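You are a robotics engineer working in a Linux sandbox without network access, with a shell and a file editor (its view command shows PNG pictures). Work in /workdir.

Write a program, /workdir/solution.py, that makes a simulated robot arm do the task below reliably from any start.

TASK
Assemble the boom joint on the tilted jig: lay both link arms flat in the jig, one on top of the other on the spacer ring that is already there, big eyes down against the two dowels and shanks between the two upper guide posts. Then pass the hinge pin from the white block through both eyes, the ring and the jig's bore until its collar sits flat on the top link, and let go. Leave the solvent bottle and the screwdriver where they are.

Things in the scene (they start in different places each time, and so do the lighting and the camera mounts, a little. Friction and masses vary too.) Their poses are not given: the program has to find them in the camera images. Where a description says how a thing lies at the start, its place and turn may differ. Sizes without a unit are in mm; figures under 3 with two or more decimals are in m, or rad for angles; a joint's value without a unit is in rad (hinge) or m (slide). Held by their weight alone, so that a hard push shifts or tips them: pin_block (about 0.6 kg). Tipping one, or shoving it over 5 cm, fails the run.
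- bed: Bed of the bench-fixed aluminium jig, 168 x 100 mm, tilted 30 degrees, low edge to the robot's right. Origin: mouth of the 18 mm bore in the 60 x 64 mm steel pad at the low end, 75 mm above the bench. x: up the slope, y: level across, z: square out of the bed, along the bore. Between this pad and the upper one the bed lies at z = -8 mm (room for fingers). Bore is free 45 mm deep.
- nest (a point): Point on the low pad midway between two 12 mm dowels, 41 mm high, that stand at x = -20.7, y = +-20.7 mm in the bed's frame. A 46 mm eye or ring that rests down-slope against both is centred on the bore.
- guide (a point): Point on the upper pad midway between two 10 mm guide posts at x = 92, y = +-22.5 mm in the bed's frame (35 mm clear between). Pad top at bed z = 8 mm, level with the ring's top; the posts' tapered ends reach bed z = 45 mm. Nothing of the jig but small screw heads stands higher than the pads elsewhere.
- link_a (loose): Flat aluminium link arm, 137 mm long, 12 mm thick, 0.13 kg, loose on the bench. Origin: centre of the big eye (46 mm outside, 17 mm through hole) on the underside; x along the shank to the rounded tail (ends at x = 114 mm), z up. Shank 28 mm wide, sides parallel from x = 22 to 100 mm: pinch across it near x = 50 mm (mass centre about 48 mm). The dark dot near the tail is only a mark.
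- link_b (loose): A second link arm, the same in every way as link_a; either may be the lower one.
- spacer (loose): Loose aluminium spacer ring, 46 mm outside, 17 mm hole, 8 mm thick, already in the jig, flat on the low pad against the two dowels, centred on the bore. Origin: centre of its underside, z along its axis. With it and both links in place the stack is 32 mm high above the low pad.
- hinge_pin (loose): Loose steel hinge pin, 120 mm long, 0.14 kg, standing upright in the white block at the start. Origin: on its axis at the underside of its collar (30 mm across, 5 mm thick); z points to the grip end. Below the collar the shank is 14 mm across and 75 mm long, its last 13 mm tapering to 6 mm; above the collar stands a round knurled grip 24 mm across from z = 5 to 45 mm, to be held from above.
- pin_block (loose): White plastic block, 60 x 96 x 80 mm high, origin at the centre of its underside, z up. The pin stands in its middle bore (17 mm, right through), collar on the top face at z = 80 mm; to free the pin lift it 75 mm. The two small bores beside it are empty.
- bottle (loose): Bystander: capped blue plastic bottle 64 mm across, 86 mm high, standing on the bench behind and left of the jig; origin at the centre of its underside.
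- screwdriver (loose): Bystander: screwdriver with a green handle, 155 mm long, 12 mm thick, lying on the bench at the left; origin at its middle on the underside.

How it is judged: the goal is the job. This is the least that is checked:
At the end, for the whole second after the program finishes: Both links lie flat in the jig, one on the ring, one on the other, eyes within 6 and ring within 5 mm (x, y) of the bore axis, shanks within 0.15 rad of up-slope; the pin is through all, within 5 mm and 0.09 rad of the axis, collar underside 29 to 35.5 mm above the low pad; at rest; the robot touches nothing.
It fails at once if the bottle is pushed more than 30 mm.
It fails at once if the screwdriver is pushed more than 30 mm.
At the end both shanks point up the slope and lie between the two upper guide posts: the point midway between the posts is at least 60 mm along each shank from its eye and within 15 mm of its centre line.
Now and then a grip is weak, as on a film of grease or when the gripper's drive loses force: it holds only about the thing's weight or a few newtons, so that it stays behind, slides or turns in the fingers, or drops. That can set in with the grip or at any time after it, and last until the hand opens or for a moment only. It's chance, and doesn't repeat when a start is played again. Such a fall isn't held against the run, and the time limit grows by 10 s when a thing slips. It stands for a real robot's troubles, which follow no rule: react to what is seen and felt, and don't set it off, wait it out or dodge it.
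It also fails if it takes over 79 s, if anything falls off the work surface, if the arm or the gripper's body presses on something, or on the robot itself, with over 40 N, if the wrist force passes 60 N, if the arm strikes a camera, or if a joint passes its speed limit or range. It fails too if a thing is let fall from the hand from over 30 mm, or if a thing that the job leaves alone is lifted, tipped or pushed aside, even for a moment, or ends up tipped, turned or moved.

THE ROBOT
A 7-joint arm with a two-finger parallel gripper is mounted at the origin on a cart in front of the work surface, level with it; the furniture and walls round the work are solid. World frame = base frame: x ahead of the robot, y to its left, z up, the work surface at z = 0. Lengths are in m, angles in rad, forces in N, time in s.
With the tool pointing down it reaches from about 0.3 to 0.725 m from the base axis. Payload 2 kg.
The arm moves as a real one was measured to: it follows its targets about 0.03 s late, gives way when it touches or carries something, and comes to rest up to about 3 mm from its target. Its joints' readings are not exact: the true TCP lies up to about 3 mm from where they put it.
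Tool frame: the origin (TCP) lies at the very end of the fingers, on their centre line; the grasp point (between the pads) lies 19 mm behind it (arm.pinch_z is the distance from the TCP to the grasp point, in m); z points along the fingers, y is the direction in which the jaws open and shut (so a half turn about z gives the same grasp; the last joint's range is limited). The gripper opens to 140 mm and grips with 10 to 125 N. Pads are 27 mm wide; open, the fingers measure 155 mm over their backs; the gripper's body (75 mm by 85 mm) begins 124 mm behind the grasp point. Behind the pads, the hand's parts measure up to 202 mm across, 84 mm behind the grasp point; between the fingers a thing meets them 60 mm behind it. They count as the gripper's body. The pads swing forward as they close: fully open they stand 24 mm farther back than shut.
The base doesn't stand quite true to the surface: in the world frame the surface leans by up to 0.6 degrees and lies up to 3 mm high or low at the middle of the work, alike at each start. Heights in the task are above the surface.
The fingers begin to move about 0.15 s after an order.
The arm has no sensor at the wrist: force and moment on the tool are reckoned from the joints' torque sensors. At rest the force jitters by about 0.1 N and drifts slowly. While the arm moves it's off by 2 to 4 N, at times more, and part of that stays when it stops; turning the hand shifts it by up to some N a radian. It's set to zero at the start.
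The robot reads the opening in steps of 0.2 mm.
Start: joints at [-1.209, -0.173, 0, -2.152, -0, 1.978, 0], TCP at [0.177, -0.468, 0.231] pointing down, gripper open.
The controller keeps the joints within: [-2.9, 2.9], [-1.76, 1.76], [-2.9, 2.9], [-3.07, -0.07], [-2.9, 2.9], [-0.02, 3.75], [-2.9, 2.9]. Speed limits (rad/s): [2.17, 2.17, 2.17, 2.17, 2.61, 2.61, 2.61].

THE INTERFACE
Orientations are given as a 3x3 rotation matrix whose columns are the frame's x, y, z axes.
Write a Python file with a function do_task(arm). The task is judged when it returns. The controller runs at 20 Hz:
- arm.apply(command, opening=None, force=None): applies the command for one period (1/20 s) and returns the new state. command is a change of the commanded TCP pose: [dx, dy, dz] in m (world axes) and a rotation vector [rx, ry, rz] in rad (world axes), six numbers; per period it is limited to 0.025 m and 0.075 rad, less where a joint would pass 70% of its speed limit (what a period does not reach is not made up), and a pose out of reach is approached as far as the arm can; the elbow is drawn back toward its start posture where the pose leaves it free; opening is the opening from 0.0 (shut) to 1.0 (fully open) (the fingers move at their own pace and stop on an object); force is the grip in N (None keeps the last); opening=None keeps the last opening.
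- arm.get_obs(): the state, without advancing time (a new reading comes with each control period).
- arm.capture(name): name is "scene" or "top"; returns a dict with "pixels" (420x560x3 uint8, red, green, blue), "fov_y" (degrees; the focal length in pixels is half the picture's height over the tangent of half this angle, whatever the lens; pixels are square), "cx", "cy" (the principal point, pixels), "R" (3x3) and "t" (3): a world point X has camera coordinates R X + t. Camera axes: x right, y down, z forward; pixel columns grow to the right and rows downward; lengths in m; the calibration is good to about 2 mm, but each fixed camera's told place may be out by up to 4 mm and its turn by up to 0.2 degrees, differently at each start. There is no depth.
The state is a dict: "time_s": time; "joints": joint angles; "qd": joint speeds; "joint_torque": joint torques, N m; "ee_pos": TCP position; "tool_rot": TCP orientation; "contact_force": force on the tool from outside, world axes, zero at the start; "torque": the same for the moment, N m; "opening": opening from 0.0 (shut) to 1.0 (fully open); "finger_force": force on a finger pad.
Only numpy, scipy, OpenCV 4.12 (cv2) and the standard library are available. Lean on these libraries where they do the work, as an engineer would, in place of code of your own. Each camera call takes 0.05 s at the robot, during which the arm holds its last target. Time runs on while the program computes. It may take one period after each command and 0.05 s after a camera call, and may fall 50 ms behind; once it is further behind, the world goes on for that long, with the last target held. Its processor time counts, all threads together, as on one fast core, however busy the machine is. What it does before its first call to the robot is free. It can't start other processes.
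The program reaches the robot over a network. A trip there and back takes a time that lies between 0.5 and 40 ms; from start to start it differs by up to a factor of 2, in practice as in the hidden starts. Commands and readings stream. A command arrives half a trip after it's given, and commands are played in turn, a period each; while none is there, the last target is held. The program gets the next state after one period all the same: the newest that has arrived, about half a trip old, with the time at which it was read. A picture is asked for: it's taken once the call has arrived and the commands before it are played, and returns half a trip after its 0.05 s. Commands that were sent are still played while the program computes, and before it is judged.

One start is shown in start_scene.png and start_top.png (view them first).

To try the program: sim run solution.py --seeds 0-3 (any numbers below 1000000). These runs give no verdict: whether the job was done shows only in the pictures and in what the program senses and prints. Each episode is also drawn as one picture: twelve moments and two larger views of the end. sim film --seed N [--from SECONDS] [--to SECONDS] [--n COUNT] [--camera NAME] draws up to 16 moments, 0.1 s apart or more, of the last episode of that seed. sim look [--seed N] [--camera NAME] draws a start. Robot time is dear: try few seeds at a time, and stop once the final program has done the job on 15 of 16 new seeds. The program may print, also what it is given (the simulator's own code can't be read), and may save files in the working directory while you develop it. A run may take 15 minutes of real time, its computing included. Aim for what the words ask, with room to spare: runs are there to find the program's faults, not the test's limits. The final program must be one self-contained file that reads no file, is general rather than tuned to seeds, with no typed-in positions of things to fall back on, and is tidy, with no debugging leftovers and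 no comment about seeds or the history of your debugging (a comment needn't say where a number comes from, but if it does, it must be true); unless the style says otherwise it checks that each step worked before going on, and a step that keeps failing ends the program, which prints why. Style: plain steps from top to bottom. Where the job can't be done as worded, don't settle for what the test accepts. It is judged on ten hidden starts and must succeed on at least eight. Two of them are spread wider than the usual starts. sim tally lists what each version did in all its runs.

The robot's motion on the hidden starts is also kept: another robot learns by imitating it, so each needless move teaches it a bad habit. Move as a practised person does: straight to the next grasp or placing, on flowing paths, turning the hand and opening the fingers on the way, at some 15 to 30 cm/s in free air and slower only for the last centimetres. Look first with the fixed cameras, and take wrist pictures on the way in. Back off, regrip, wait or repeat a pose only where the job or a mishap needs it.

View /workdir/start_scene.png

View /workdir/start_top.png

```bash
cd /workdir; ls -la; sim --help; sim run --help; sim look --help; sim film --help; nproc; python3 -c "import cv2,scipy,numpy;print(cv2.__version__,scipy.__version__,numpy.__version__)"; pip list 2>/dev/null
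```

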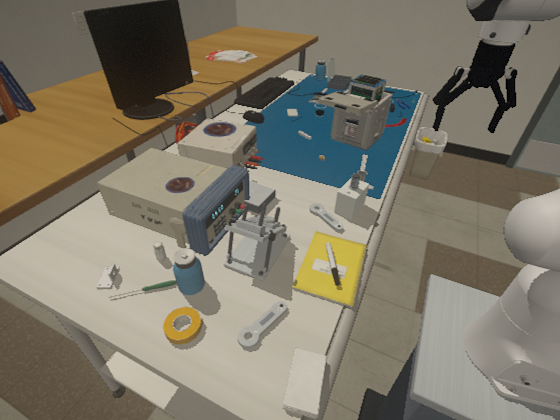

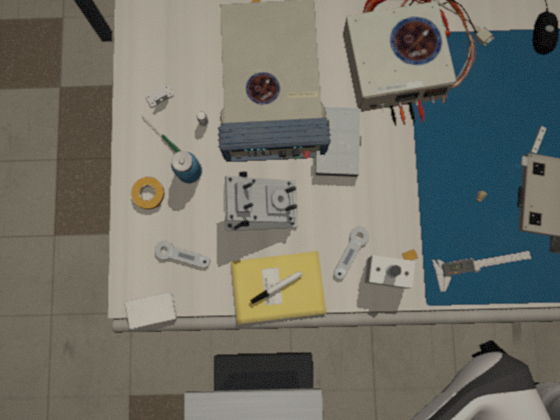

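```text
total 696
drwxr-xr-x  3 agent agent   4096 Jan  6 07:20 .
drwxr-xr-x 23 root  root    4096 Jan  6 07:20 ..
drwxr-xr-x  2 agent agent   4096 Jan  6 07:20 pics
-rw-r--r--  1 agent agent 331379 Jan  1  1970 start_scene.png
-rw-r--r--  1 agent agent 367922 Jan  1  1970 start_top.png
usage: sim [-h] {run,look,film,tally} ...

positional arguments:
  {run,look,film,tally}

options:
  -h, --help            show this help message and exit
usage: sim run [-h] [--seeds SEEDS] [--film] program

positional arguments:
  program

options:
  -h, --help     show this help message and exit
  --seeds SEEDS
  --film
usage: sim look [-h] [--seed SEED] [--camera CAMERA]

options:
  -h, --help       show this help message and exit
  --seed SEED
  --camera CAMERA
usage: sim film [-h] [--seed SEED] [--from START] [--to STOP] [--n N]
                [--camera CAMERA]

options:
  -h, --help       show this help message and exit
  --seed SEED
  --from START
  --to STOP
  --n N
  --camera CAMERA
4
4.12.0 1.16.1 2.3.5
```

```bash
cd /workdir; mkdir -p dev data; cat > dev/grab.py <<'E'
import numpy as np, pickle, glob, time
def do_task(arm):
    d={}
    for n in ("top","scene"):
        d[n]=[arm.capture(n) for _ in range(3)]
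    d['obs']=arm.get_obs()
    k=len(glob.glob('/workdir/data/g*.pkl'))
    pickle.dump(d,open('/workdir/data/g%03d_%d.pkl'%(k,time.time()*1000%100000),'wb'))
    print(k,[a for a in dir(arm) if a[0]!='_'],arm.pinch_z)
    for n in ("top","scene"):
        c=d[n][0]; print({a:b for a,b in c.items() if a!='pixels'}, -np.array(c['R']).T@c['t'])
    print(d['obs'])
E
time sim run dev/grab.py --seeds 0-1; ls data pics; sim look --seed 2; sim look --seed 2 --camera top; ls pics
```

```text
seed 0: ran (1.67 s)
  peaks (forces smoothed over 0.04 s; joint_speed as a share of its limit): {'wrist_N': 0.05, 'joint_speed': 0.0}
  printed:
    1 ['IKError', 'apply', 'capture', 'get_obs', 'pinch_z'] 0.0188
    {'fov_y': 39.88238512934344, 'cx': 272.0841413239712, 'cy': 202.65170199519807, 'R': array([[ 0.00402589, -0.99997388,  0.00600311],
           [-0.98411982, -0.00502725, -0.17743426],
           [ 0.1774598 , -0.00519345, -0.98411435]]), 't': array([-0.05021266,  0.58851967,  1.309795  ])} [ 0.34694005 -0.04045037  1.39371303]
    {'fov_y': 66.02755538310208, 'cx': 276.9746288844056, 'cy': 208.73596413699727, 'R': array([[-0.9130171 , -0.40765472, -0.01474464],
           [-0.25854818,  0.60626736, -0.75205899],
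           [ 0.31551959, -0.68283052, -0.65893085]]), 't': array([0.47176085, 0.26242259, 0.6752871 ])} [0.28550829 0.49432393 0.64928071]
    {'time_s': 0.3667, 'joints': array([-1.20900083e+00, -1.73723175e-01,  9.22000965e-06, -2.15389469e+00,
           -9.03690760e-05,  1.97895590e+00,  1.07677298e-06]), 'qd': array([-3.43869899e-04,  5.85565225e-04,  6.17818432e-05,  9.25339957e-04,
            6.99362711e-04,  5.34788899e-04, -3.04057743e-04]), 'joint_torque': array([ 1.82467999e-01, -2.59844167e+01,  1.30021235e-02,  2.46550429e+01,
            6.69518454e-01,  2.72014300e+00,  8.24747263e-02]), 'ee_pos': array([ 0.17671573, -0.46700191,  0.23036814]), 'tool_rot': array([[ 3.53994836e-01, -9.35247238e-01, -5.09348239e-04],
           [-9.35246587e-01, -3.53995192e-01,  1.10699173e-03],
           [-1.21561779e-03,  8.44968458e-05, -9.99999258e-01]]), 'contact_force': array([-0.05686605, -0.3297125 , -0.02963116]), 'torque': array([-0.03435503,  0.01566446, -0.0064434 ]), 'finger_force': 0.0, 'opening': 1.0003214285714286}
seed 1: ran (1.72 s)
  peaks (forces smoothed over 0.04 s; joint_speed as a share of its limit): {'wrist_N': 0.05, 'joint_speed': 0.0}
  printed:
    0 ['IKError', 'apply', 'capture', 'get_obs', 'pinch_z'] 0.0188
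    {'fov_y': 39.88238512934344, 'cx': 272.0841413239712, 'cy': 202.65170199519807, 'R': array([[-0.01914177, -0.9997797 ,  0.00861017],
           [-0.98802969,  0.01759695, -0.1532569 ],
           [ 0.15307163, -0.01144071, -0.98814887]]), 't': array([-0.05718619,  0.55907218,  1.3203242 ])} [ 0.34918109 -0.05190611  1.39085092]
    {'fov_y': 66.02755538310208, 'cx': 276.9746288844056, 'cy': 208.73596413699727, 'R': array([[-8.86989095e-01, -4.61789661e-01,  8.09017582e-04],
           [-3.07508355e-01,  5.89342265e-01, -7.47070482e-01],
           [ 3.44512636e-01, -6.62892151e-01, -6.64744342e-01]]), 't': array([0.50280342, 0.27908268, 0.67043543])} [0.30082793 0.51214058 0.65375581]
    {'time_s': 0.4167, 'joints': array([-1.20899949e+00, -1.73720268e-01,  6.63239699e-06, -2.15389827e+00,
           -9.23190494e-05,  1.97895450e+00,  2.35333189e-06]), 'qd': array([-0.00018499, -0.00040338,  0.00046482,  0.00031649, -0.00032488,
           -0.0004632 ,  0.00010921]), 'joint_torque': array([  0.14458688, -26.00425809,  -0.0262971 ,  24.77858676,
             0.64345329,   2.79362001,   0.08401498]), 'ee_pos': array([ 0.17671387, -0.46700014,  0.23036487]), 'tool_rot': array([[ 3.53993235e-01, -9.35247842e-01, -5.13393371e-04],
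           [-9.35247183e-01, -3.53993597e-01,  1.11389126e-03],
           [-1.22350236e-03,  8.58397345e-05, -9.99999248e-01]]), 'contact_force': array([-0.02535972,  0.16666738, -0.112555  ]), 'torque': array([ 0.00914256,  0.00084965, -0.01267987]), 'finger_force': 0.0, 'opening': 1.0003214285714286}
2 run
data:
g000_41971.pkl
g001_41988.pkl

pics:
picture: /workdir/pics/look_1.png
picture: /workdir/pics/look_2.png
look_1.png
look_2.png

real	0m5.343s
user	0m0.021s
sys	0m0.000s
```

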